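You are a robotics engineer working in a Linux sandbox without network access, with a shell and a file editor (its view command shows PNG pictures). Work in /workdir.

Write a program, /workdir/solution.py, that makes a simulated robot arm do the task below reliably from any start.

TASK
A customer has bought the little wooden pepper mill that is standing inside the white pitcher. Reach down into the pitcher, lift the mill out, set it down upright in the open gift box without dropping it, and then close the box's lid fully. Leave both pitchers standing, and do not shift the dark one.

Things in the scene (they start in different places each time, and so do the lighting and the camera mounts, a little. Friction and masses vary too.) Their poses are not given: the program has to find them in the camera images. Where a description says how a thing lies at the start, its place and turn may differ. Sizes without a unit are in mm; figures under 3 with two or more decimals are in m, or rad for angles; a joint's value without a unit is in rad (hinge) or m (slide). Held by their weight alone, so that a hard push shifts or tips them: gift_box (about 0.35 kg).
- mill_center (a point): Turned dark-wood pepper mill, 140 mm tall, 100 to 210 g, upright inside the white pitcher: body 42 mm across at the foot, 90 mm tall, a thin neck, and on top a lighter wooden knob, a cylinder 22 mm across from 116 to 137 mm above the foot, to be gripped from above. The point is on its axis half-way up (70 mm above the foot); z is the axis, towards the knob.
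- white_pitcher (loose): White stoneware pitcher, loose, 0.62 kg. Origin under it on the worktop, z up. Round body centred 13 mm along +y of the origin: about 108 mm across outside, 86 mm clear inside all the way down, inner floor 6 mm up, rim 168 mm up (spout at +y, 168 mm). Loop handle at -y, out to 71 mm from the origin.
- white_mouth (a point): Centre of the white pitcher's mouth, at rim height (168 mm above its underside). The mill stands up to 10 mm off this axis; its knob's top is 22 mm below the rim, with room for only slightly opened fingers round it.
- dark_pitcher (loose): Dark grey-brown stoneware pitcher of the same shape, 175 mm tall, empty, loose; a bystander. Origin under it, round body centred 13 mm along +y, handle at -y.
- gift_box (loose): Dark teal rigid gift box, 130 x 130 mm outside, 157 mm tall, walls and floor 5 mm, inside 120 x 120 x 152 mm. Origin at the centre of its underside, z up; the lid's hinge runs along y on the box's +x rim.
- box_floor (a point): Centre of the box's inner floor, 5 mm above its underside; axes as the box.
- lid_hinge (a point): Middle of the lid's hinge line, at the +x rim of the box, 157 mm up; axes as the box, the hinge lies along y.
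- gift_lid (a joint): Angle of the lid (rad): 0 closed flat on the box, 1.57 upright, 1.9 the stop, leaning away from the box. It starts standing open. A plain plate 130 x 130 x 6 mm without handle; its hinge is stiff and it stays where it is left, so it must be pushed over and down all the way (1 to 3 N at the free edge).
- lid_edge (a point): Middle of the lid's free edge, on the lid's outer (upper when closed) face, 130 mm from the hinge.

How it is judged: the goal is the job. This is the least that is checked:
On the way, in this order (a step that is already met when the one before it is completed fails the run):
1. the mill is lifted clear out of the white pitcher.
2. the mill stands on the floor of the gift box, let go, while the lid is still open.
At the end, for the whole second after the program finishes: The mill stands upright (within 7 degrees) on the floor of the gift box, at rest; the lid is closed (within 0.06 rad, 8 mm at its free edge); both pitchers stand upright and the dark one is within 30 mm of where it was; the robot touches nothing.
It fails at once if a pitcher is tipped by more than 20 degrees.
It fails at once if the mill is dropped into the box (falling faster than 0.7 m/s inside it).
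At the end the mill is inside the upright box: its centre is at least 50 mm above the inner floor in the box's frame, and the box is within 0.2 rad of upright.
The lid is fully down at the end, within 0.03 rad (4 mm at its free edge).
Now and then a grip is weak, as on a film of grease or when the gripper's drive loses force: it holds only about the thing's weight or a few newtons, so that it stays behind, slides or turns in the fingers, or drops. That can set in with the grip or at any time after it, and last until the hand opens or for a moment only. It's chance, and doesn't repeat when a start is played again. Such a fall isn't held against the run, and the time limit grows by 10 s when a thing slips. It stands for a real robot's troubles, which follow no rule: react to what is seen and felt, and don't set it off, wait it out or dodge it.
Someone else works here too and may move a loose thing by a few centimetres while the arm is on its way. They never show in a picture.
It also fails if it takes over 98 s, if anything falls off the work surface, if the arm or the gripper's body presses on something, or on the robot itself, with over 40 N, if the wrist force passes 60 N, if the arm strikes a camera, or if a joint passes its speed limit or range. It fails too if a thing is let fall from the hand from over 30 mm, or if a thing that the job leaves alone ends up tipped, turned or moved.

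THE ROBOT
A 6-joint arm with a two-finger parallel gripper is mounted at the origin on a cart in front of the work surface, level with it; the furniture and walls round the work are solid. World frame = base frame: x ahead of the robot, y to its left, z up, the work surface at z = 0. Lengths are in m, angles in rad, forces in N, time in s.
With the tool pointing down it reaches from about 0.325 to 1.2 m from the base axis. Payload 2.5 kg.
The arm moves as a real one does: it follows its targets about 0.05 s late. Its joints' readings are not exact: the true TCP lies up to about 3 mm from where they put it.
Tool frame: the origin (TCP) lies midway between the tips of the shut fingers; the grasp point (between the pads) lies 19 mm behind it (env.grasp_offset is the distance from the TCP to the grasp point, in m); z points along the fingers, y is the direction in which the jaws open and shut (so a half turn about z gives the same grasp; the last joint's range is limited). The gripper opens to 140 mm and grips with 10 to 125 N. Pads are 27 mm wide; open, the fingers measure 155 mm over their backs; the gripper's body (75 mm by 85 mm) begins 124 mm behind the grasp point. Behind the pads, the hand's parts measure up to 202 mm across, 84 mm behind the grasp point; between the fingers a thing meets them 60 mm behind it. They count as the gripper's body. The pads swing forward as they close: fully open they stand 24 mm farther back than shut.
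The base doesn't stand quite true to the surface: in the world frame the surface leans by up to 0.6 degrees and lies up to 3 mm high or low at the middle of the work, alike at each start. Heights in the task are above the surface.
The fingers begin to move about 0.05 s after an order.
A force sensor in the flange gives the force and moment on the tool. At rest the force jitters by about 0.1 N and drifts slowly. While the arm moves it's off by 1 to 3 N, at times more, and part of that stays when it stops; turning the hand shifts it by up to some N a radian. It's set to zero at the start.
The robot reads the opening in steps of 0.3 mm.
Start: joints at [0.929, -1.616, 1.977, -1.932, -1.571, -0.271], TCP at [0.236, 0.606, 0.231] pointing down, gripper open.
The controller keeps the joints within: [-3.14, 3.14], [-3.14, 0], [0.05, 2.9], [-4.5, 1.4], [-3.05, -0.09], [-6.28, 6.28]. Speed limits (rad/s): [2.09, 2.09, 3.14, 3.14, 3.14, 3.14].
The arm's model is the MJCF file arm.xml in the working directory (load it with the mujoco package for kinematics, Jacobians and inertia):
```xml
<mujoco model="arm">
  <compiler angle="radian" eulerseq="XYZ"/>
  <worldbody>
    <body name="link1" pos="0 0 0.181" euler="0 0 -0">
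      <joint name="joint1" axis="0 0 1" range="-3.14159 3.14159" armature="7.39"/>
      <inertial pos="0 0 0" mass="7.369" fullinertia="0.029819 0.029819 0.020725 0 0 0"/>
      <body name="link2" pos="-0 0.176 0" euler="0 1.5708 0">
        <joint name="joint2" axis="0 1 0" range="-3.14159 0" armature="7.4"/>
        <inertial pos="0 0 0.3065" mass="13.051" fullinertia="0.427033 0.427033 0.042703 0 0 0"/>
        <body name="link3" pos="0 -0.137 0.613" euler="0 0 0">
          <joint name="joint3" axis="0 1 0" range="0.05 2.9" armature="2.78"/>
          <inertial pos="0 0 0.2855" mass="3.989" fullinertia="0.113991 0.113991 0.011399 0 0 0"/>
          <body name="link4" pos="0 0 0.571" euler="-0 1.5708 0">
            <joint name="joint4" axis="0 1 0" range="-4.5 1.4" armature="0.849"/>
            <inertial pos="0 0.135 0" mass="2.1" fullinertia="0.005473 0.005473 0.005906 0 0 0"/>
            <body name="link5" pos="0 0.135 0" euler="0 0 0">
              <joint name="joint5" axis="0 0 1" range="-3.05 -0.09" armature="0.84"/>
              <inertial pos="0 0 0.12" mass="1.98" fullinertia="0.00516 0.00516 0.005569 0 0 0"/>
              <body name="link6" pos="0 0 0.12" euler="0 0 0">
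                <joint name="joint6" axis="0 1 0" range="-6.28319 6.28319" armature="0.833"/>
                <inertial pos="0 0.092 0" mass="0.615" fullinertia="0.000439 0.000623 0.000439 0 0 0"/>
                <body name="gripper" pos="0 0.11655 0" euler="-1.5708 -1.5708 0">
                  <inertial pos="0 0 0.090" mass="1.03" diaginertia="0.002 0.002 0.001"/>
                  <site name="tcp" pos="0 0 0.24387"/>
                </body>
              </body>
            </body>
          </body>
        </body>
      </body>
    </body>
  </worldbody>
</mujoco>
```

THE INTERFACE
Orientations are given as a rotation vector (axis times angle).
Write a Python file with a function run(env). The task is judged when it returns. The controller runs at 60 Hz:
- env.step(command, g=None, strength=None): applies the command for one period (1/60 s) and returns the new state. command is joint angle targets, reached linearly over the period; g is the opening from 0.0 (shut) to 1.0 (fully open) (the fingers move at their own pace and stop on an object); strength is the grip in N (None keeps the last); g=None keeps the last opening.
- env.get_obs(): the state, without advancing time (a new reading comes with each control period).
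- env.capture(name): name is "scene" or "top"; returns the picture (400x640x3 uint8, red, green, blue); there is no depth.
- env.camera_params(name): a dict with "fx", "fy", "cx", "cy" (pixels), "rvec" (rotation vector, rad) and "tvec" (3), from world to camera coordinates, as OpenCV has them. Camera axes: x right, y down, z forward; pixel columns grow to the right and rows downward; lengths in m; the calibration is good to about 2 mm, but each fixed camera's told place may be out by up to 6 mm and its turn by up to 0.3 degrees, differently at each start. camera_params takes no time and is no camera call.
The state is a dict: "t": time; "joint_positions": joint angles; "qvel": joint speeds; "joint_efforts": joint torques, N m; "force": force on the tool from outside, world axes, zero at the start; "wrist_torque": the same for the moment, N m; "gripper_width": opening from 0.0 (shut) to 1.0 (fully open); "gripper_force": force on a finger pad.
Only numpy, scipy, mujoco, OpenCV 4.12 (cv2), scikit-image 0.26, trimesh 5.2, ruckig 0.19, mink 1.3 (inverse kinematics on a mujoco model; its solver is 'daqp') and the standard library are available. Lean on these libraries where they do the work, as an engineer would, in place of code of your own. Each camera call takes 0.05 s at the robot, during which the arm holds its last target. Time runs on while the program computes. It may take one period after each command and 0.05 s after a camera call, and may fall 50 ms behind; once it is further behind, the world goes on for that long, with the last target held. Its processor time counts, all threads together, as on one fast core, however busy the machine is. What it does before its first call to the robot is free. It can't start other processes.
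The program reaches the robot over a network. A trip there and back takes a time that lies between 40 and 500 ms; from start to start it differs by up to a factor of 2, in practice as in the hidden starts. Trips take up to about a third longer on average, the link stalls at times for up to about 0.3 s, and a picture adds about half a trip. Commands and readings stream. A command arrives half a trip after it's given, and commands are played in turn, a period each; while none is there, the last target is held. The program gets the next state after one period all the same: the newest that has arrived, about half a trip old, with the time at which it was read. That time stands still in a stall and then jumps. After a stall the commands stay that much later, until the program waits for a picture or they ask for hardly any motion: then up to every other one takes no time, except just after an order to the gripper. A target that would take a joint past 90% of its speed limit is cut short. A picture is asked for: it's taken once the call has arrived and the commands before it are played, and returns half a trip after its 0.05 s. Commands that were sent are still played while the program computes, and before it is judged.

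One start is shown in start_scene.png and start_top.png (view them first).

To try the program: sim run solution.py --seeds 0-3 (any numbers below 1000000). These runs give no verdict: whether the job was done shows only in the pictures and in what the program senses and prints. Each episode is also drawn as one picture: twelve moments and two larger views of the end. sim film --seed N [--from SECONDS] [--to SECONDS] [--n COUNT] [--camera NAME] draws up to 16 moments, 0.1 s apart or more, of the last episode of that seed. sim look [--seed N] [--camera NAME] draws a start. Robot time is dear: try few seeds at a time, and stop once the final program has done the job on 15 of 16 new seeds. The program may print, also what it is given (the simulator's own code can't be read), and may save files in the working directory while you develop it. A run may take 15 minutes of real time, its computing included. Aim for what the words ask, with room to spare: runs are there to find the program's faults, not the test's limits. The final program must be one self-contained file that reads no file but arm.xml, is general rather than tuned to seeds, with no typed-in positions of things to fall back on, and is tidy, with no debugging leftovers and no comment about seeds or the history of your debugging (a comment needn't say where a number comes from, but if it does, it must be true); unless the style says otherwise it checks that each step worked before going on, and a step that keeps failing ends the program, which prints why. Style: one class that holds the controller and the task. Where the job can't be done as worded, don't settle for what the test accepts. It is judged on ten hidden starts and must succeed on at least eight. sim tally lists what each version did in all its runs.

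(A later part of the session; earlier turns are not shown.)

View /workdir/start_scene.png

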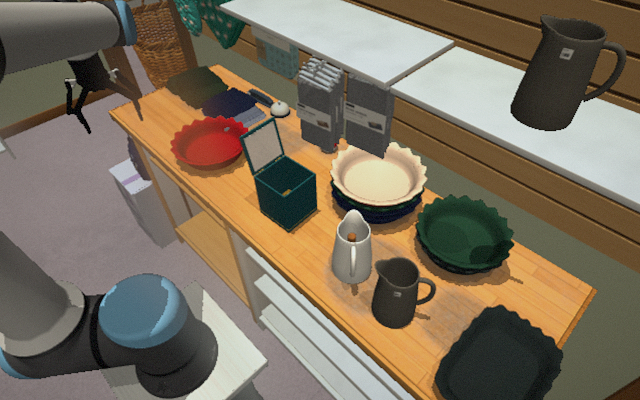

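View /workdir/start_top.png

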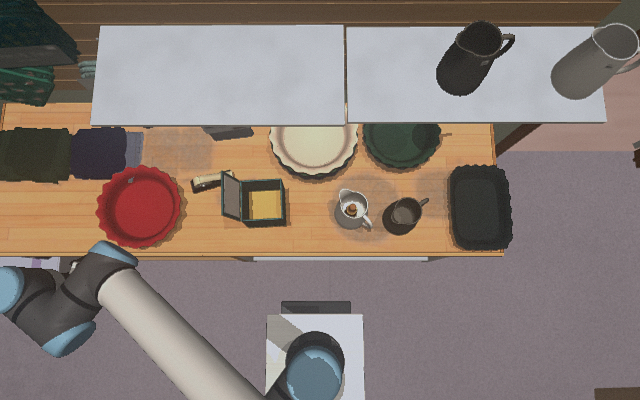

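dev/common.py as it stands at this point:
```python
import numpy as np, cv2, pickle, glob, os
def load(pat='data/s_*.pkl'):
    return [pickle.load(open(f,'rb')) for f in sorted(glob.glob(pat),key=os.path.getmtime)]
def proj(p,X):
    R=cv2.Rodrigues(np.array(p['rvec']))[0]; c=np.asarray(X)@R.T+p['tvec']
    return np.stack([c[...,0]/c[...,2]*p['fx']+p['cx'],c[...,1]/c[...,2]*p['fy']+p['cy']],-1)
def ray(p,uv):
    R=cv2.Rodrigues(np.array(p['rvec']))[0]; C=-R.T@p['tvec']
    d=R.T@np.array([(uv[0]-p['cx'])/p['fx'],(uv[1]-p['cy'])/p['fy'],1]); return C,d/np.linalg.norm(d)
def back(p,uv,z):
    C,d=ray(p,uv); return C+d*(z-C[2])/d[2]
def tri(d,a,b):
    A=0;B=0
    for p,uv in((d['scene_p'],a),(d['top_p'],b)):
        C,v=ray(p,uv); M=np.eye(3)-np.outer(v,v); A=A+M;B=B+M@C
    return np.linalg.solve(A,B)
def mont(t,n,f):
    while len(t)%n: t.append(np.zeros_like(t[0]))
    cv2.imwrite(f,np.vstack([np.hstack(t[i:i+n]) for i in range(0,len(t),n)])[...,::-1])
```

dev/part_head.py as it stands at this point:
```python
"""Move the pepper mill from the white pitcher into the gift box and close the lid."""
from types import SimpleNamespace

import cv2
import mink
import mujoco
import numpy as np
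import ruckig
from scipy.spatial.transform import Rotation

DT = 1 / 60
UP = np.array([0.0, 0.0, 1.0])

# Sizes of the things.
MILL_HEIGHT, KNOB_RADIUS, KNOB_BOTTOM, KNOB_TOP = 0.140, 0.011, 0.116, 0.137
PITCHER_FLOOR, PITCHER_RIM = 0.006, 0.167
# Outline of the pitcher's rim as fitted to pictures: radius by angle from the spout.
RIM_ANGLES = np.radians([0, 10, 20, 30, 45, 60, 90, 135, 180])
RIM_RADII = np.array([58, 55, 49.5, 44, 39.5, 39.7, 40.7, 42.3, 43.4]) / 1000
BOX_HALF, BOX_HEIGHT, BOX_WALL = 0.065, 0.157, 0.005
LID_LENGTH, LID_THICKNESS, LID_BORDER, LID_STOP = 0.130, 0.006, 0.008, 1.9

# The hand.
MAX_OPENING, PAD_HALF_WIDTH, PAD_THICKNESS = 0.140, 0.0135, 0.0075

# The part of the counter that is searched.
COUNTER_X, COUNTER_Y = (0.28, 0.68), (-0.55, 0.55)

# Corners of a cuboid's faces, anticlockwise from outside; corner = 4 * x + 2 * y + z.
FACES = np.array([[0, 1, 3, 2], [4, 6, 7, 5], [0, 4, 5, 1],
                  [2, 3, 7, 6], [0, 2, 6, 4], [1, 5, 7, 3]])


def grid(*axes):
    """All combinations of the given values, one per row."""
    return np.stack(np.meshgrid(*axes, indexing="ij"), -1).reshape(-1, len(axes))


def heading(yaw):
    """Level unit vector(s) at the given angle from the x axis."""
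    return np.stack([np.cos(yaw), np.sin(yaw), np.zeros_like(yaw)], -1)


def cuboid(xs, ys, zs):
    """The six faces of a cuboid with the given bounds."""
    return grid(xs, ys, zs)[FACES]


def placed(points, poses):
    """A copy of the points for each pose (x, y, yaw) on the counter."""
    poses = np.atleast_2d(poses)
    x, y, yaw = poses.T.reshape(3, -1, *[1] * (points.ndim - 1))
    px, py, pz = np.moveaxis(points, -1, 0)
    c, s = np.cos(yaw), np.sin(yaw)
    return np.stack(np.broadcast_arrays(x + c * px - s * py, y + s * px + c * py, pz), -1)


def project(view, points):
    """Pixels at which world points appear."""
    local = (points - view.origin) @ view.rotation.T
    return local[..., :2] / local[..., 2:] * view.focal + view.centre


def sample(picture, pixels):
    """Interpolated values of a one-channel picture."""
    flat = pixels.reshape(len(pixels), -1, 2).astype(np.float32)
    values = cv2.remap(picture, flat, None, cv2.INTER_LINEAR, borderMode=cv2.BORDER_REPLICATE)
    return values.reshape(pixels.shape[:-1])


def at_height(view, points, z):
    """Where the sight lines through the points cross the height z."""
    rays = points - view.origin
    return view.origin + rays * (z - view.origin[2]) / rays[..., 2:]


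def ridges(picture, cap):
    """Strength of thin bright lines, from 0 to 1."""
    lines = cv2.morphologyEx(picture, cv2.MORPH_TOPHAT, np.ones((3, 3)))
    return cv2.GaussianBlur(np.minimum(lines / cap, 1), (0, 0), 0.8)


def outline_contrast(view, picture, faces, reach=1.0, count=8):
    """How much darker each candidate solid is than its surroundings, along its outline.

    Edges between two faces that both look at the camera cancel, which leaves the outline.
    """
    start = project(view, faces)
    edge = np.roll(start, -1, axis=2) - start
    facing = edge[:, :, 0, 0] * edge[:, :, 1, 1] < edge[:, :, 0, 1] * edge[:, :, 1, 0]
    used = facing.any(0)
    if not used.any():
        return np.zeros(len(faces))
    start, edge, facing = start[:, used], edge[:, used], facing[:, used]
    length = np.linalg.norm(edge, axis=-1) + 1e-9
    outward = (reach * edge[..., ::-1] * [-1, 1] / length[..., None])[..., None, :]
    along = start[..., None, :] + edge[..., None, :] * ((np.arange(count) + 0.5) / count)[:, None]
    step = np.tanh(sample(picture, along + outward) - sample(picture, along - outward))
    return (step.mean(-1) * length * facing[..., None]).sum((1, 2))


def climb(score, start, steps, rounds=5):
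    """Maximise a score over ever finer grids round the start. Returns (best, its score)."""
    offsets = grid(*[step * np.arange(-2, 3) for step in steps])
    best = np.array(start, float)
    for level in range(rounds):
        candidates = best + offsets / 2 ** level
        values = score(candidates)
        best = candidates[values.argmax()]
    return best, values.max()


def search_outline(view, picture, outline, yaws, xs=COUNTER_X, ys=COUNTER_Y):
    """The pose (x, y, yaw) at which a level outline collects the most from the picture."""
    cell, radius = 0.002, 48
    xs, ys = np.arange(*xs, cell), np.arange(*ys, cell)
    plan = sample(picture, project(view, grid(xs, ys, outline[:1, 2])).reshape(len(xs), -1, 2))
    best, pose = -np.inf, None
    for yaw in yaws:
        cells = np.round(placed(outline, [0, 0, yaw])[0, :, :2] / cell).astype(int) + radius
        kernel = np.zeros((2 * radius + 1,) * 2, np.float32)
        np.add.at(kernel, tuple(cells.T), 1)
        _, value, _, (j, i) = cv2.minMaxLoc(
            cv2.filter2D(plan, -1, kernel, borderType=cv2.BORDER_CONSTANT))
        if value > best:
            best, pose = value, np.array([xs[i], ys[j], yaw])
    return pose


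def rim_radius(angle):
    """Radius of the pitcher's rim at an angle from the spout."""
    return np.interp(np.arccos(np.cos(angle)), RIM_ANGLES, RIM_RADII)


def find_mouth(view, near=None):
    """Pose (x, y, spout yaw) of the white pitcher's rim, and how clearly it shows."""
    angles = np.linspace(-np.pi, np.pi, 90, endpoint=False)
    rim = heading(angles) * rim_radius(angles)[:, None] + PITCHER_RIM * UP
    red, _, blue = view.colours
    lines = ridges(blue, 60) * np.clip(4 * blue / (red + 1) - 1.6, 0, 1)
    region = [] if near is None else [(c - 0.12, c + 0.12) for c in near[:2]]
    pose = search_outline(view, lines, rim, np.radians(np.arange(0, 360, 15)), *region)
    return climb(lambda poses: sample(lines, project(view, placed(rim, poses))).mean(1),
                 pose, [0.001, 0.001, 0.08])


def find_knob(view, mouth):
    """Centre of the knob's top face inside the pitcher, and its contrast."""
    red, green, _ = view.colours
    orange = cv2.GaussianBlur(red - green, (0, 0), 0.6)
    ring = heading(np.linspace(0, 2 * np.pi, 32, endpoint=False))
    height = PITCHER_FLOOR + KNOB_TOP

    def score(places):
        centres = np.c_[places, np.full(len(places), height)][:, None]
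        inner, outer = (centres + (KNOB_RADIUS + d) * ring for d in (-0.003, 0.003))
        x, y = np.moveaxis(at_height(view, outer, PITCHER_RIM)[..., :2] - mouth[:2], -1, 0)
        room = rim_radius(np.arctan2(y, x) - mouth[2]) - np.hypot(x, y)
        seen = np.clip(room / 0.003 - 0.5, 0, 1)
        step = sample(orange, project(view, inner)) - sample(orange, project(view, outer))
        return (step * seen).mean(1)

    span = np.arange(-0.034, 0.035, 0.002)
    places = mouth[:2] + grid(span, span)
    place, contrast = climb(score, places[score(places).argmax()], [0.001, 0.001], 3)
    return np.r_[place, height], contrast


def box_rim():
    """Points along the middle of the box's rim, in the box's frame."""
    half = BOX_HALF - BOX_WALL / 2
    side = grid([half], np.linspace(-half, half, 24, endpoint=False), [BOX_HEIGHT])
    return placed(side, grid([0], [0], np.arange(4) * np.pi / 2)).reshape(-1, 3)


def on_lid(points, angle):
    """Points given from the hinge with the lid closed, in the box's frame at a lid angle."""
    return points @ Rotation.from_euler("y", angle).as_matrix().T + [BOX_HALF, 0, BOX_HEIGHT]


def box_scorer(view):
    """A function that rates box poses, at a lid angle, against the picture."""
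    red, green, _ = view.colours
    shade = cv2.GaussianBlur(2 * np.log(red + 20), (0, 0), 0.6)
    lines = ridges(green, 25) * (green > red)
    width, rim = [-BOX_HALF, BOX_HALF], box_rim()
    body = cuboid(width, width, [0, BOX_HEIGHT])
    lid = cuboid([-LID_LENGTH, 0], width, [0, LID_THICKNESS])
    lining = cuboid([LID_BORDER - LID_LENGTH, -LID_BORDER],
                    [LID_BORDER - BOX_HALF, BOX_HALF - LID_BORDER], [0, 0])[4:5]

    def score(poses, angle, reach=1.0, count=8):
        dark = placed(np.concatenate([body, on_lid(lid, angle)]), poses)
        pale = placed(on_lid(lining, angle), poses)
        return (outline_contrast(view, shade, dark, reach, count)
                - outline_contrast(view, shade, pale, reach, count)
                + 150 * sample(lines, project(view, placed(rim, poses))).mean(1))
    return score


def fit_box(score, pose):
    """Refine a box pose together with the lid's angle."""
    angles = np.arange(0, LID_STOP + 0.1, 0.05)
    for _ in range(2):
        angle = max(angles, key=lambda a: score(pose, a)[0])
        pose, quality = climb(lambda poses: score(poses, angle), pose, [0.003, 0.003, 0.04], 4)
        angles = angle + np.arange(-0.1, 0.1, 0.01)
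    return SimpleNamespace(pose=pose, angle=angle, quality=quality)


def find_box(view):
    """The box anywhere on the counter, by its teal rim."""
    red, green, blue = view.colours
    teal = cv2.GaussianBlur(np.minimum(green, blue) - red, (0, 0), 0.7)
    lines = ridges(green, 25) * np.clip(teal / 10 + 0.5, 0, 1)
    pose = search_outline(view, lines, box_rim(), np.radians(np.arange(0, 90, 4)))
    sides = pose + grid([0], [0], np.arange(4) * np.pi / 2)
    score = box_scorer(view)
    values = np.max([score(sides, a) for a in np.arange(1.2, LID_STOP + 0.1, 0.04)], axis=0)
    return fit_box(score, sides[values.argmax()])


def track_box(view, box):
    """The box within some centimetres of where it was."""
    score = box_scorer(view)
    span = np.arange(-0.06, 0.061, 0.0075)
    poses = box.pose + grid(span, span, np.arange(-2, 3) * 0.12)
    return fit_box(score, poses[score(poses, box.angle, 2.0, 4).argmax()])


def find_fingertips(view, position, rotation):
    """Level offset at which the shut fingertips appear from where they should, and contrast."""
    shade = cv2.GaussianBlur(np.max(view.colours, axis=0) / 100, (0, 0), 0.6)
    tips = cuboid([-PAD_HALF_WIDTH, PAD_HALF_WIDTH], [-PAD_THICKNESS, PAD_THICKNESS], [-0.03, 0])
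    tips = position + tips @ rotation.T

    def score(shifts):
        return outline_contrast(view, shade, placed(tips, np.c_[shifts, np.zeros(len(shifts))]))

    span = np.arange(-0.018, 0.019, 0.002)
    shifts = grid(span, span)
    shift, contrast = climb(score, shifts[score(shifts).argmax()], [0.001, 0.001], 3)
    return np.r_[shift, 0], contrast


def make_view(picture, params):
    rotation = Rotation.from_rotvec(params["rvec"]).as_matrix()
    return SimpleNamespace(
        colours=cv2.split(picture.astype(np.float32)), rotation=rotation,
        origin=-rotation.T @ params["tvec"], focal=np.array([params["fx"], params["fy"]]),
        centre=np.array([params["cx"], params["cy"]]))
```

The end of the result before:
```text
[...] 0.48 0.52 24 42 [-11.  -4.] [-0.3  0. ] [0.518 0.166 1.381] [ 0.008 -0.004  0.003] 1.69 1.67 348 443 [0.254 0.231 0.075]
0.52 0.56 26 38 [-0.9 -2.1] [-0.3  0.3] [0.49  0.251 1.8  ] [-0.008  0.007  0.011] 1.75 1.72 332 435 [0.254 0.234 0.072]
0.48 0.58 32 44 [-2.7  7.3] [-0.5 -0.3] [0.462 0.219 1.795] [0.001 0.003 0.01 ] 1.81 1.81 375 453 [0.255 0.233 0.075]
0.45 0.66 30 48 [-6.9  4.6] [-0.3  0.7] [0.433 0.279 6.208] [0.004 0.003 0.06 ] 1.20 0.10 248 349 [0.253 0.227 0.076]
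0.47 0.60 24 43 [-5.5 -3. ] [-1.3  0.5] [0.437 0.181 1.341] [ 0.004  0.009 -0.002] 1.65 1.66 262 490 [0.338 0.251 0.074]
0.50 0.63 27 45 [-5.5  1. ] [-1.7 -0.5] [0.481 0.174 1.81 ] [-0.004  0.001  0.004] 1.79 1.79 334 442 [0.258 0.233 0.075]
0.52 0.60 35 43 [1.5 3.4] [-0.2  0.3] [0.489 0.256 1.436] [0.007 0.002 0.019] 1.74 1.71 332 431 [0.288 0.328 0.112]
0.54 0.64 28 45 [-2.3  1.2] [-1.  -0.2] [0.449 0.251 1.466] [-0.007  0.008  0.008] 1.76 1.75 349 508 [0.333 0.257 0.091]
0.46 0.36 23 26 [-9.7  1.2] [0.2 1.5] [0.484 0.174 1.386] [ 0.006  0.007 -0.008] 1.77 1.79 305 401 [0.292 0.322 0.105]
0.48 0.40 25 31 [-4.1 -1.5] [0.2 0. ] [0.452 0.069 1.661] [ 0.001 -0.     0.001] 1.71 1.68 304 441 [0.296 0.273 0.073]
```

```bash
cd /workdir; python - <<'E'
s=open('dev/part_head.py').read()
s=s.replace("[0, 10, 20, 30, 45, 60, 90, 135, 180]","[0, 10, 20, 30, 45, 180]").replace("[58, 55, 49.5, 44, 39.5, 39.7, 40.7, 42.3, 43.4]","[60.5, 57, 51.5, 45.5, 41, 41]")
a=s.index("    values = np.max([score(sides");b=s.index("def track_box")
s=s[:a]+"    return max((fit_box(score, side) for side in sides), key=lambda box: box.quality)\n\n\n"+s[b:]
open('dev/part_head.py','w').write(s)
E
OMP_NUM_THREADS=1 python dev/tp.py
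```

View /workdir/m_b.png

```text
0.47 0.57 24 37 [-0.7  5.7] [-0.3  0.3] [0.514 0.242 1.456] [-0.001  0.003  0.017] 1.76 1.73 356 461 [0.304 0.523 0.091]
0.47 0.51 27 35 [ 4.6 -6.7] [-0.5  0.5] [0.472 0.228 1.74 ] [-0.002  0.006 -0.006] 1.74 1.74 324 392 [0.278 0.356 0.085]
0.48 0.52 24 42 [-9.1 -4.2] [0.7 0. ] [0.518 0.166 1.381] [ 0.007 -0.005  0.004] 1.69 1.67 348 444 [0.299 0.436 0.081]
0.52 0.56 26 38 [ 1.3 -2.7] [-0.7  0.5] [0.49  0.251 1.8  ] [-0.008  0.006  0.01 ] 1.75 1.72 332 435 [0.284 0.393 0.075]
0.47 0.59 32 44 [-0.7  7.3] [-0.5  0. ] [0.462 0.219 1.795] [0.001 0.003 0.01 ] 1.81 1.81 375 453 [0.291 0.355 0.079]
0.45 0.67 30 48 [-4.9  4.6] [-0.2  1. ] [0.436 0.279 1.521] [ 0.001  0.004 -0.015] 1.06 1.74 249 473 [0.285 0.416 0.106]
0.47 0.59 24 43 [-3.2 -2.9] [-1.2  0.5] [0.437 0.181 1.341] [ 0.004  0.009 -0.004] 1.65 1.65 262 490 [0.321 0.354 0.075]
0.50 0.62 27 45 [-3.1  1.1] [-1.5  0.3] [0.481 0.174 1.81 ] [-0.004  0.001  0.002] 1.79 1.79 334 442 [0.284 0.355 0.072]
0.52 0.59 35 44 [3.5 3.2] [-0.3  0.3] [0.489 0.256 1.436] [0.007 0.002 0.015] 1.74 1.73 332 431 [0.266 0.383 0.075]
0.54 0.63 28 45 [-0.1  1.1] [-0.8 -0.3] [0.449 0.251 1.466] [-0.007  0.008  0.004] 1.76 1.75 349 508 [0.278 0.374 0.076]
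0.46 0.36 23 26 [-7.6  1.4] [0.2 1.5] [0.484 0.174 1.386] [ 0.006  0.007 -0.005] 1.77 1.79 305 401 [0.327 0.387 0.084]
0.48 0.40 25 31 [-1.8 -1.2] [-0.5 -0.3] [0.452 0.069 1.661] [ 0.001 -0.001 -0.006] 1.71 1.71 304 448 [0.268 0.335 0.082]
```

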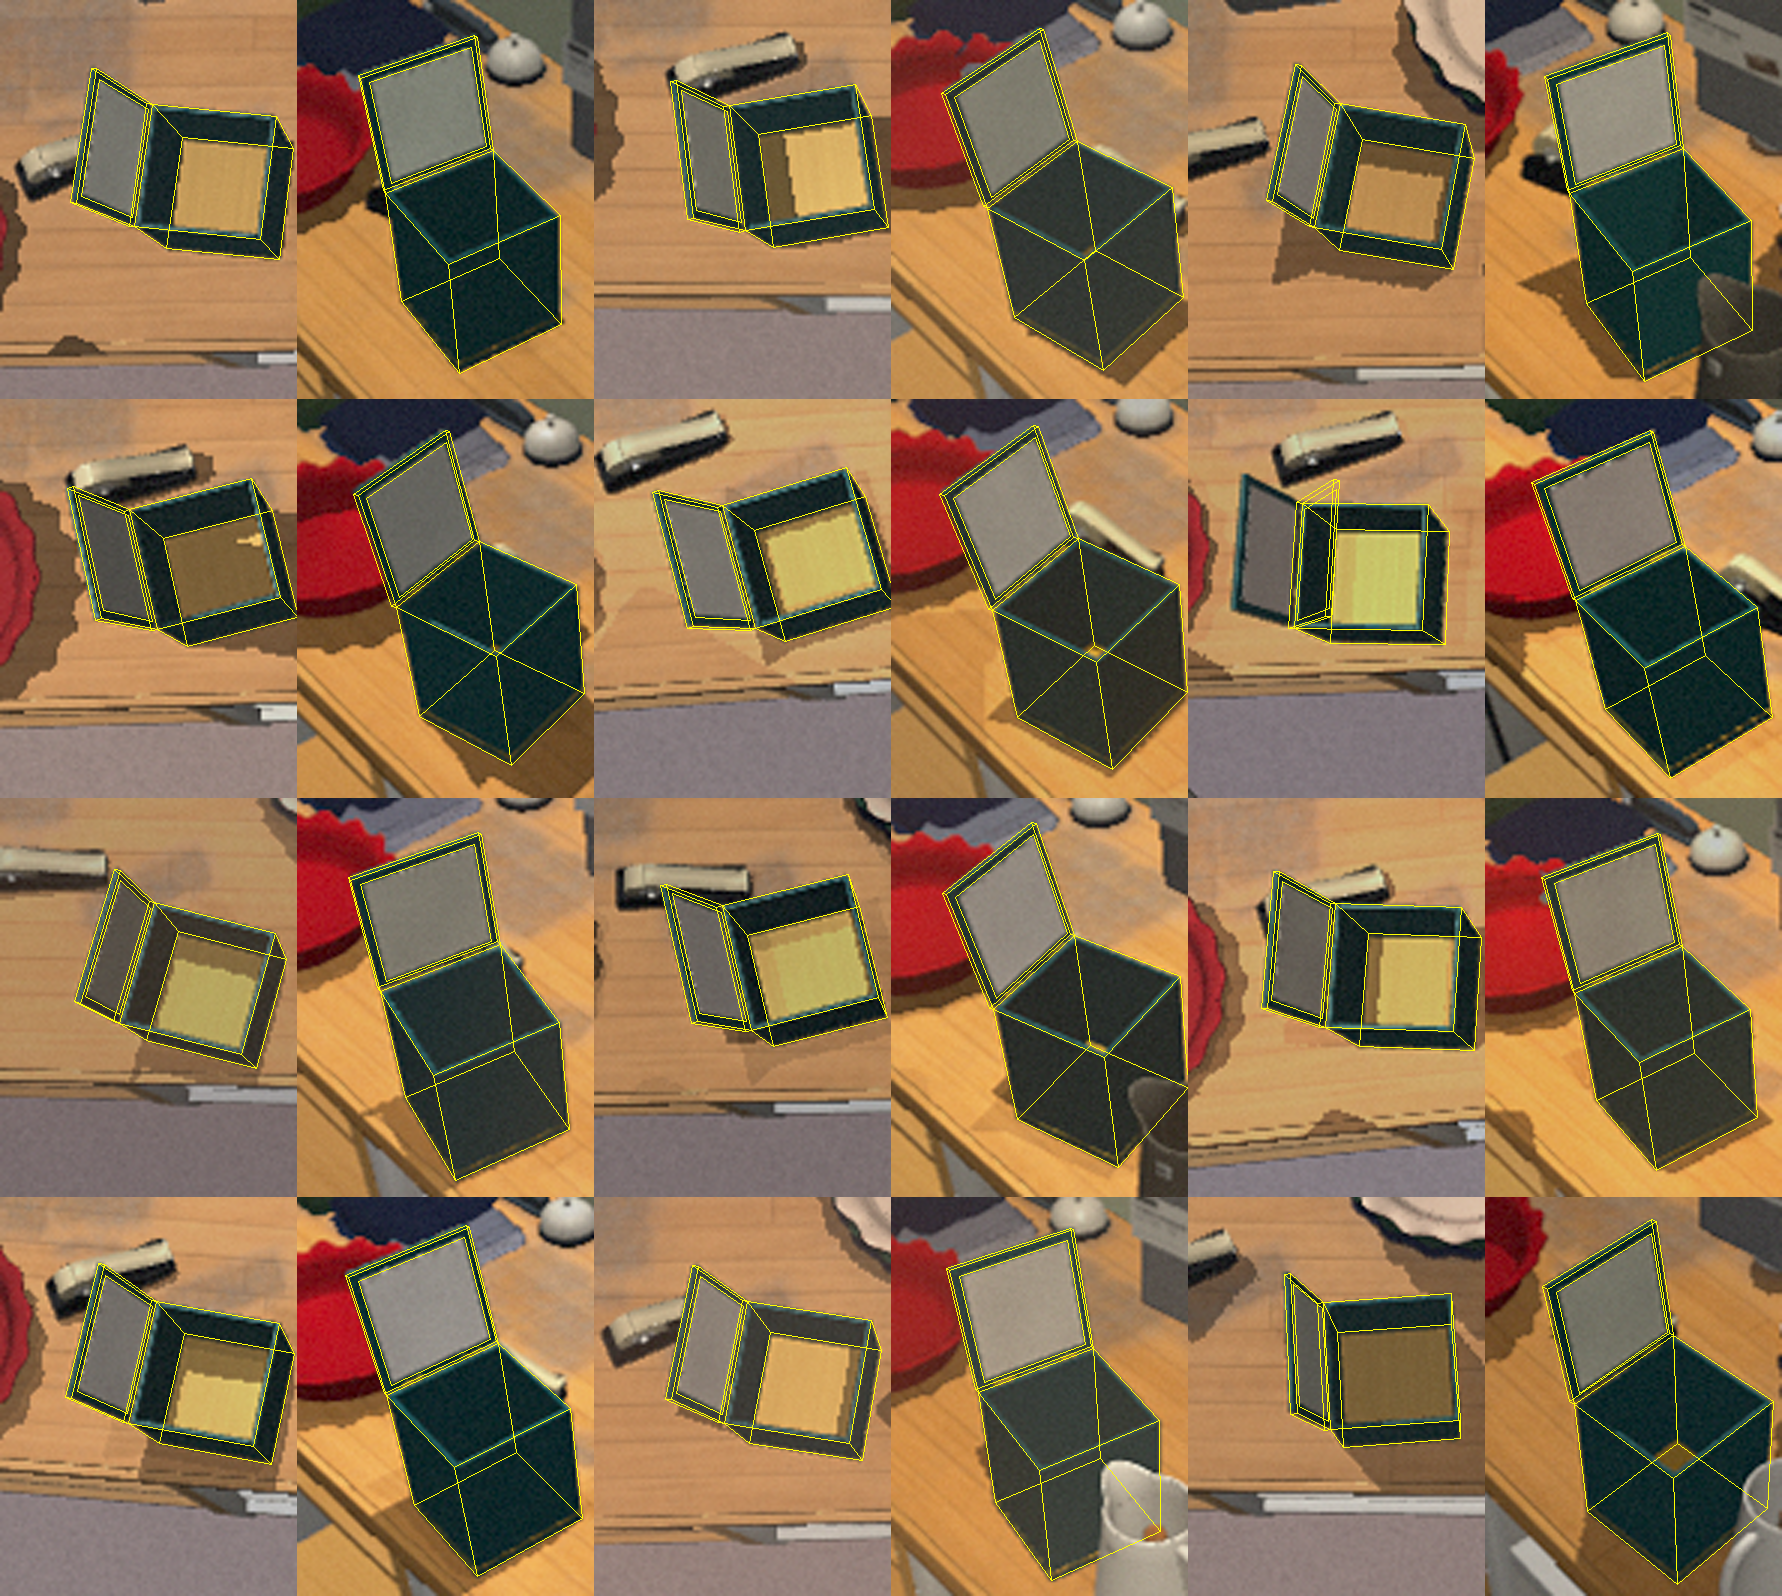

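```bash
cd /workdir; python - <<'E'
s=open('dev/part_head.py').read()
a=s.index("def find_box(view)");b=s.index("def find_fingertips")
s=s[:a]+'''def track_box(view, pose, angle, reach=0.06):
    """The box within some centimetres of a pose."""
    score = box_scorer(view)
    span = np.arange(-reach, reach + 0.001, 0.0075)
    poses = pose + grid(span, span, np.arange(-2, 3) * 0.12)
    return fit_box(score, poses[score(poses, angle, 2.0, 4).argmax()], angle)


def find_box(top, scene):
    """The open box anywhere on the counter: its teal rim from above, its lid from the side."""
    red, green, blue = top.colours
    teal = cv2.GaussianBlur(np.minimum(green, blue) - red, (0, 0), 0.7)
    lines = ridges(green, 25) * np.clip(teal / 10 + 0.5, 0, 1)
    pose = search_outline(top, lines, box_rim(), np.radians(np.arange(0, 90, 5)))
    sides = pose + grid([0], [0], np.arange(4) * np.pi / 2)
    return max((track_box(scene, side, (np.pi / 2 + LID_STOP) / 2, 0.015) for side in sides),
               key=lambda box: box.quality)


'''+s[b:]
a=s.index("def fit_box");b=s.index("def track_box")
s=s[:a]+'''def fit_box(score, pose, angle):
    """Refine a box pose and the lid's angle in turn."""
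    for _ in range(2):
        pose, _ = climb(lambda poses: score(poses, angle), pose, [0.003, 0.003, 0.04], 4)
        quality, angle = max((score(pose, a)[0], a) for a in np.arange(0, LID_STOP + 0.05, 0.025))
    return SimpleNamespace(pose=pose, angle=angle, quality=quality)


'''+s[b:]
s=s.replace('''# The part of the counter''','''GRIP = 14  # Light enough for the knob to slide before the wrist is overloaded.
REACH_OPENING = 0.040
HOVER_HEIGHT, TRAVEL_HEIGHT = 0.186, 0.325
SHELF_LIMIT = 0.53  # The wrist keeps clear of the shelf with the TCP up to this x.

# The part of the counter''')
s+='''

def pointing_down(yaw):
    """Tool rotation with the fingers down and the jaws opening along the given heading."""
    return np.column_stack([np.cross(heading(yaw), -UP), heading(yaw), -UP])


class GiftPacker:
    """The arm's controller and the task."""

    def __init__(self, env):
        self.env = env
        self.arm = mink.Configuration(mujoco.MjModel.from_xml_path("arm.xml"))
        self.reach = mink.FrameTask("tcp", "site", position_cost=1.0, orientation_cost=0.3)
        self.state = env.get_obs()
        self.joints = np.array(self.state["joint_positions"])
        self.position, self.rotation = self.forward(self.joints)
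        self.camera_shift = {"scene": np.zeros(3), "top": np.zeros(3)}

    # Controller

    def forward(self, joints):
        self.arm.update(joints)
        pose = self.arm.get_transform_frame_to_world("tcp", "site")
        return pose.translation().copy(), pose.rotation().as_matrix()

    def inverse(self, position, rotation, joints):
        self.arm.update(joints)
        self.reach.set_target(
            mink.SE3.from_rotation_and_translation(mink.SO3.from_matrix(rotation), position))
        for _ in range(20):
            if np.linalg.norm(self.reach.compute_error(self.arm)) < 1e-6:
                return self.arm.q
            self.arm.integrate_inplace(mink.solve_ik(self.arm, [self.reach], 1, "daqp", 1e-8), 1)
        raise RuntimeError(f"the arm cannot reach {np.round(position, 3)}")

    def step(self, **gripper):
        self.state = self.env.step(self.joints, **gripper)

    def hold(self, seconds):
        for _ in range(round(seconds / DT)):
            self.step()

    def settle(self):
        """Wait until the readings show the arm at rest on its target."""
        for _ in range(90):
            self.step()
            if (np.abs(self.state["joint_positions"] - self.joints).max() < 3e-4
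                    and np.abs(self.state["qvel"]).max() < 0.006):
                return

    def follow(self, path, length, speed, stop=None):
        """Run along path(0..1) -> (position, rotation). True if stop() cut the move short."""
        goal, profile = ruckig.InputParameter(1), ruckig.OutputParameter(1)
        goal.target_position = [max(length, 1e-6)]
        goal.max_velocity, goal.max_acceleration, goal.max_jerk = [speed], [0.9], [6.0]
        generator, stopped, result = ruckig.Ruckig(1, DT), False, ruckig.Result.Working
        while result == ruckig.Result.Working:
            result = generator.update(goal, profile)
            profile.pass_to_input(goal)
            self.position, self.rotation = path(profile.new_position[0] / goal.target_position[0])
            self.joints = self.inverse(self.position, self.rotation, self.joints)
            self.step()
            if stop and not stopped and stop():
                stopped = True
                goal.control_interface = ruckig.ControlInterface.Velocity
                goal.max_acceleration, goal.max_jerk = [2.0], [40.0]
        return stopped

    def move(self, position, rotation=None, speed=0.35, stop=None):
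        """Move the TCP in a straight line, turning the hand evenly on the way."""
        start, held = self.position, self.rotation
        shift = np.asarray(position) - start
        turn = np.zeros(3) if rotation is None else Rotation.from_matrix(
            rotation @ held.T).as_rotvec()
        length = max(np.linalg.norm(shift), 0.25 * np.linalg.norm(turn))
        return self.follow(
            lambda u: (start + u * shift, Rotation.from_rotvec(u * turn).as_matrix() @ held),
            length, speed, stop)

    def move_to_height(self, z, speed=0.25, stop=None):
        return self.move(np.r_[self.position[:2], z], speed=speed, stop=stop)

    def feel_down(self, z, speed, limit):
        """Descend until the hand is pushed up by the limit. Returns that height, or None."""
        self.settle()
        rest, touches = self.state["force"][2], []

        def touched():
            if self.state["force"][2] - rest > limit:
                touches.append(self.forward(self.state["joint_positions"])[0][2])
            return bool(touches)

        self.move_to_height(z, speed, touched)
        if not touches:
            self.settle()
        return touches[0] if touches or touched() else None

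    def jaws_along(self, yaw):
        """Of the two hand rotations with the jaws along a heading, the one mid-range."""
        return pointing_down(yaw % np.pi - np.pi)

    def opening(self):
        return self.state["gripper_width"] * MAX_OPENING

    def set_opening(self, opening, strength=GRIP):
        """Move the fingers and wait until they have stopped."""
        self.step(g=opening / MAX_OPENING, strength=strength)
        begun = changed = self.state["t"]
        last = self.opening()
        while self.state["t"] < min(max(begun + 0.7, changed + 0.2), begun + 3):
            self.step()
            if abs(self.opening() - last) > 0.0005:
                last, changed = self.opening(), self.state["t"]

    def look(self, name):
        view = make_view(self.env.capture(name), self.env.camera_params(name))
        view.origin = view.origin + self.camera_shift[name]
        return view

    # Task

    def run(self):
        self.step(g=0.0, strength=GRIP)
        top, scene = self.look("top"), self.look("scene")
        mouth, q = find_mouth(top)
        knob, c = find_knob(top, mouth)
        box = find_box(top, scene)
        off = knob[:2] - mouth[:2]
        print(mouth, q, off, c, box)
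        self.move_to_height(TRAVEL_HEIGHT)
        self.move(np.r_[mouth[:2], TRAVEL_HEIGHT], self.jaws_along(np.arctan2(off[1], off[0]) + np.pi / 2))
        for i in range(3):
            self.move(np.r_[mouth[:2], HOVER_HEIGHT], speed=0.2)
            self.settle()
            scene = self.look("scene")
            shift, c = find_fingertips(scene, self.position, self.rotation)
            self.camera_shift["scene"] -= shift
            scene.origin = scene.origin - shift
            mouth, q = find_mouth(scene, mouth)
            knob, kc = find_knob(scene, mouth)
            print('shift', shift, c, mouth, q, knob[:2] - mouth[:2], kc)
            if np.linalg.norm(mouth[:2] - self.position[:2]) < 0.004:
                break
        aim = knob[:2] + 0.3 * (mouth[:2] - knob[:2])
        self.step(g=REACH_OPENING / MAX_OPENING)
        self.move(np.r_[aim, 0.178])
        self.set_opening(REACH_OPENING)
        print('down', self.feel_down(0.114, 0.02, 3))
        self.look("scene")
        self.set_opening(0)
        print(self.opening(), self.state)
        self.move_to_height(TRAVEL_HEIGHT, 0.15)
        self.settle()
        box = track_box(self.look("scene"), box.pose, box.angle)
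        print(box, self.opening())
        self.move(np.r_[box.pose[:2], TRAVEL_HEIGHT], pointing_down(box.pose[2] - np.pi / 2), 0.3)
        self.settle()
        box = track_box(self.look("scene"), box.pose, box.angle)
        print(box, self.opening())
        self.move_to_height(0.145, 0.15)
        z = self.feel_down(0.103, 0.008, 4)
        print('floor', z)
        self.hold(0.3)
        self.set_opening(0.05)
        self.move_to_height(TRAVEL_HEIGHT)
        self.settle()
        box = track_box(self.look("scene"), box.pose, box.angle)
        print(box)
        self.step(g=0)

        def tip(angle, radius):
            return placed(on_lid(np.array([-radius, 0, LID_THICKNESS]), angle) + [PAD_HALF_WIDTH, 0, 0], box.pose)[0]
        first = box.angle + 0.2
        self.move(np.r_[tip(first, 0.118)[:2], TRAVEL_HEIGHT])
        self.move(tip(first, 0.118), speed=0.1)
        self.settle()
        self.follow(lambda u: (tip(first + u * (0.09 - first), 0.118 - 0.02 * u), self.rotation), 0.11 * first, 0.05)
        print('lid', self.feel_down(0.155, 0.002, 6))
        self.hold(0.3)
        self.move_to_height(TRAVEL_HEIGHT)
        self.settle()
        print(track_box(self.look("scene"), box.pose, 0))


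def run(env):
    GiftPacker(env).run()
'''
open('solution.py','w').write(s)
E
cat > dev/wrap.py <<'E'

import pickle as _pk, sys as _sys
np.set_printoptions(precision=4,suppress=True,linewidth=200)
_run=run
class _Env:
    def __init__(s,e): s.e=e; s.L=[]; s.P=[]; s.grasp_offset=e.grasp_offset; s.f=None
    def __getattr__(s,k): return getattr(s.e,k)
    def w(s,x):
        if s.f is None:
            s.n='%05d'%(int(abs(s.e.camera_params('top')['tvec'][2])*1e7)%100000); print('LOG',s.n); s.f=open(f'data/r_{s.n}.pkl','wb')
        _pk.dump(x,s.f); s.f.flush()
    def step(s,q,**k):
        o=s.e.step(q,**k); me=_sys._getframe(1).f_locals['self']; s.me=me; s.w(('s',dict(o),me.position,k,me.rotation)); return o
    def capture(s,c):
        im=s.e.capture(c); me=getattr(s,'me',None); s.w(('p',c,im,s.e.camera_params(c),s.e.get_obs()['t'],me and (me.position,me.rotation))); return im
def run(env): _run(_Env(env))
E
cat >> dev/common.py <<'E'
def rlog(n):
    f=open(f'data/r_{n}.pkl','rb');S=[];P=[]
    while True:
        try:x=pickle.load(f)
        except Exception:break
        (S if x[0]=='s' else P).append(x[1:])
    return S,P
def crop(im,uv,r,s): return cv2.resize(cv2.getRectSubPix(im,(2*r+1,2*r+1),tuple(np.round(uv).astype(float))),(s,s),interpolation=cv2.INTER_CUBIC)
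E
cat > dev/show.py <<'E'
from common import *
import sys
S,P=rlog(sys.argv[1])
t=np.array([s[0]['t'] for s in S]);F=np.array([s[0]['force'] for s in S])
W=1600;rows=[]
def plot(ys,lo,hi,name):
    im=np.full((170,W,3),255,np.uint8)
    for k in range(int(t[-1])+1):
        x=int(k/t[-1]*W);cv2.line(im,(x,0),(x,170),(225,)*3)
        if k%2==0:cv2.putText(im,str(k),(x,166),0,.35,(0,0,0))
    for v in np.linspace(lo,hi,6):
        y=int(169-(v-lo)/(hi-lo)*169);cv2.line(im,(0,y),(W,y),(210,)*3);cv2.putText(im,'%g'%round(v,3),(0,y+10),0,.35,(0,0,0))
    for y,c in zip(ys,[(255,0,0),(0,150,0),(0,0,255)]): cv2.polylines(im,[np.c_[t/t[-1]*W,169-(np.array(y)-lo)/(hi-lo)*169].astype(np.int32)],False,c)
    cv2.putText(im,name,(40,14),0,.5,(0,0,0));rows.append(im)
plot(F.T[:2],-10,10,'Fx Fy');plot([F[:,2]],-5,20,'Fz');plot([[s[1][2]*100 for s in S],[s[0]['gripper_width']*140 for s in S],[s[0]['gripper_force'] for s in S]],0,50,'z cm, width, gforce')
c=[]
for n,im,p,tt,me in P:
    if tt<2: continue
    x=crop(im,proj(p,me[0]-[0,0,.05*(me[0][2]>.2)]),40 if me[0][2]<.2 else 90,320) if n=='scene' else crop(im,(320,200),160,320);cv2.putText(x,'%.1f'%tt,(2,14),0,.5,(255,255,0));c.append(x)
while len(c)%5:c.append(c[0]*0)
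cv2.imwrite('m_a.png',np.vstack(rows+[np.hstack(c[i:i+5]) for i in range(0,len(c),5)])[...,::-1])
E
cat > dev/go.sh <<'E'
cd /workdir; cat solution.py dev/wrap.py > dev/logged.py; sim run dev/logged.py --seeds $1
E
sh dev/go.sh 0 | tee o.txt; python dev/show.py $(grep LOG o.txt | awk '{print $2}')
```

```text
seed 0: stopped at 31.01 s: the arm or the gripper's body pressed on something with over 40 N (gripper body on gift_lid_c0) (31.01 s, 0.73 s of it while the program computed)
  peaks (forces smoothed over 0.04 s; joint_speed as a share of its limit): {'wrist_N': 44.89, 'joint_speed': 0.38}
  printed:
    LOG 99193
    [ 0.5209 -0.0661  1.7576] 0.4694873 [0.0052 0.006 ] 27.181342124938965 namespace(pose=array([0.4698, 0.2344, 1.7353]), angle=np.float64(1.725), quality=np.float64(391.54694020072407))
    shift [0.001  0.0022 0.    ] 14.797610471277306 [ 0.5164 -0.0659  1.6908] 0.24122453 [0.0055 0.005 ] 29.611267030239105
    shift [-0.001  -0.0003  0.    ] 15.49393126405257 [ 0.517  -0.0658  1.6608] 0.22430936 [0.0058 0.0058] 27.001344680786133
    down None
    0.020894 {'t': 12.3083, 'joint_positions': array([-0.4561, -1.7415,  2.3167, -2.1461, -1.5708, -1.3081]), 'qvel': array([-0.0002, -0.0002, -0.0003, -0.001 ,  0.0017, -0.0013]), 'joint_efforts': array([ -0.3741, -22.877 , -40.2893,  -4.3023,  -0.0419,  -0.0243]), 'force': array([ 0.9176, -0.3642,  1.1777]), 'wrist_torque': array([ 0.0683,  0.0697, -0.01  ]), 'gripper_force': 15.189268783627767, 'gripper_width': 0.14924285714285712}
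    namespace(pose=array([0.4698, 0.2321, 1.7353]), angle=np.float64(1.725), quality=np.float64(394.1383714168592)) 0.020894
    namespace(pose=array([0.4698, 0.2321, 1.7053]), angle=np.float64(1.725), quality=np.float64(317.2176807988841)) 0.020894
    floor 0.11479053201270953
    namespace(pose=array([0.4698, 0.2329, 1.7353]), angle=np.float64(1.725), quality=np.float64(357.3093131292355))
seed 0 drawn, picture: /workdir/pics/film_14_0.png
1 run
```

View /workdir/m_a.png

```bash
cd /workdir; sim film --seed 0 --from 26 --to 31 --n 12 | tee o2.txt; cp $(awk '{print $NF}' o2.txt | tail -1) m_b.png
```

View /workdir/m_b.png

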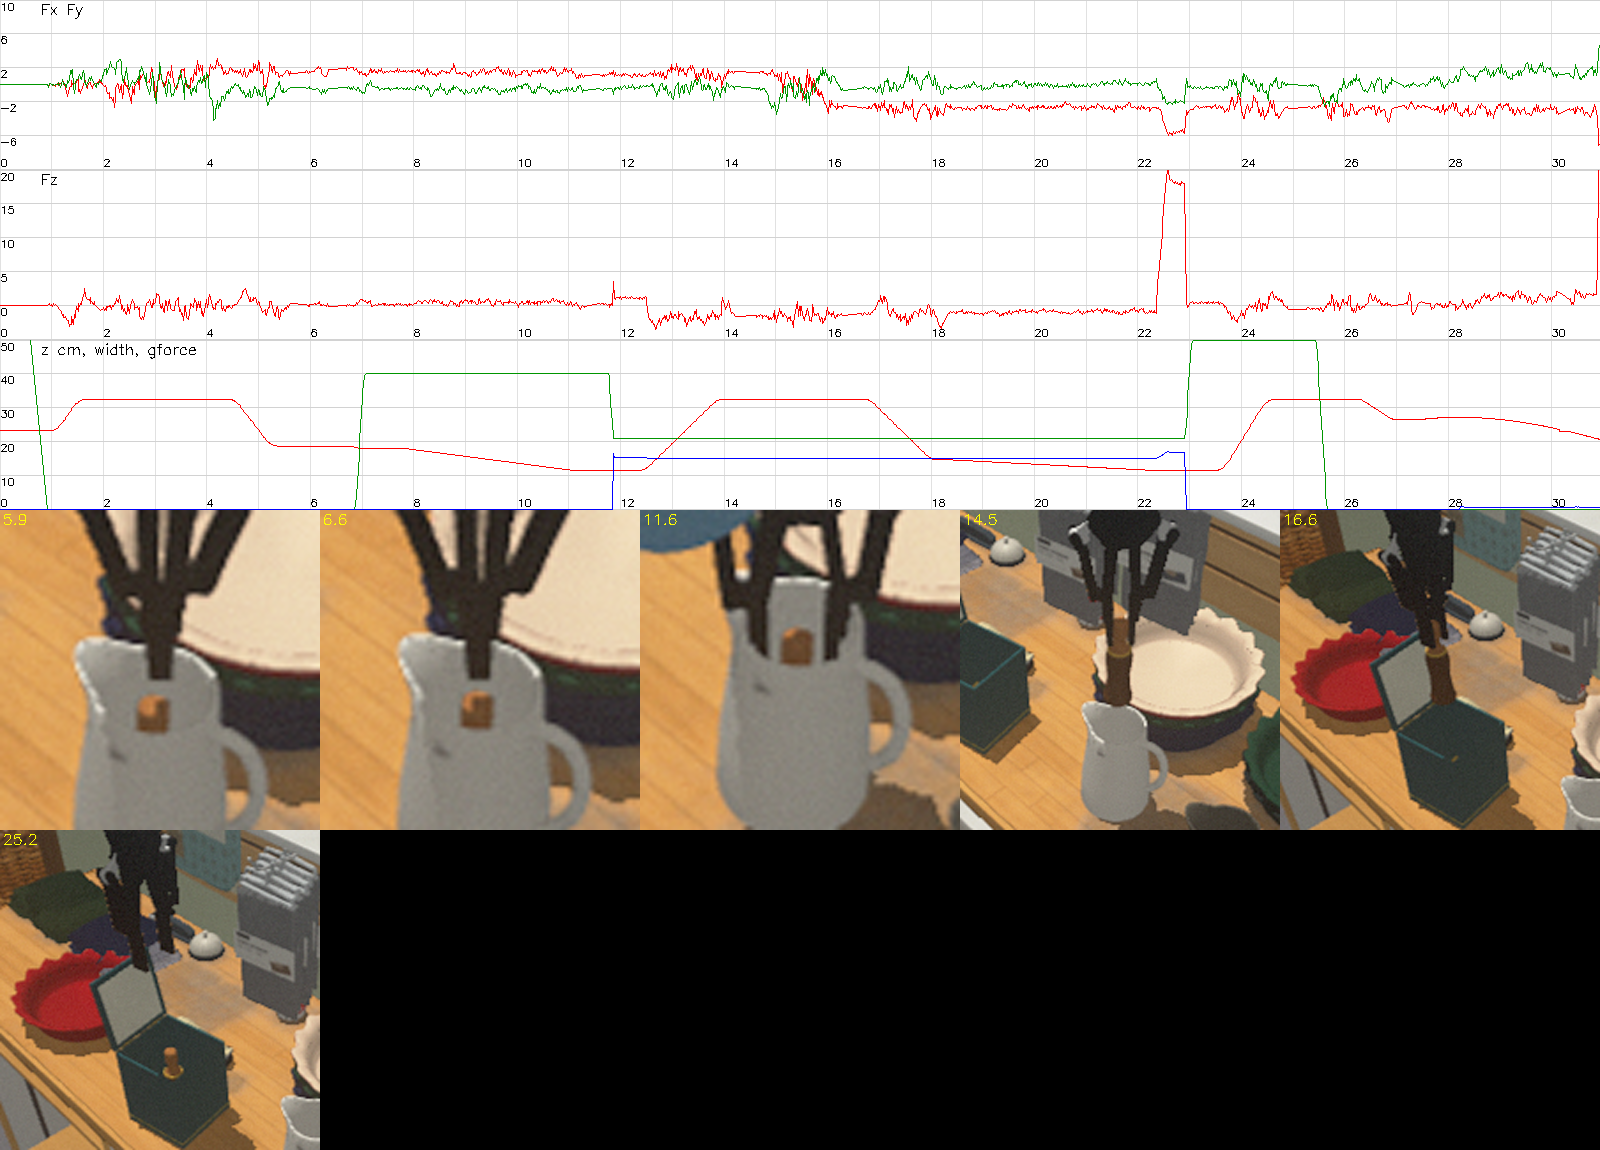

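```text
picture: /workdir/pics/part_0_0.png
```

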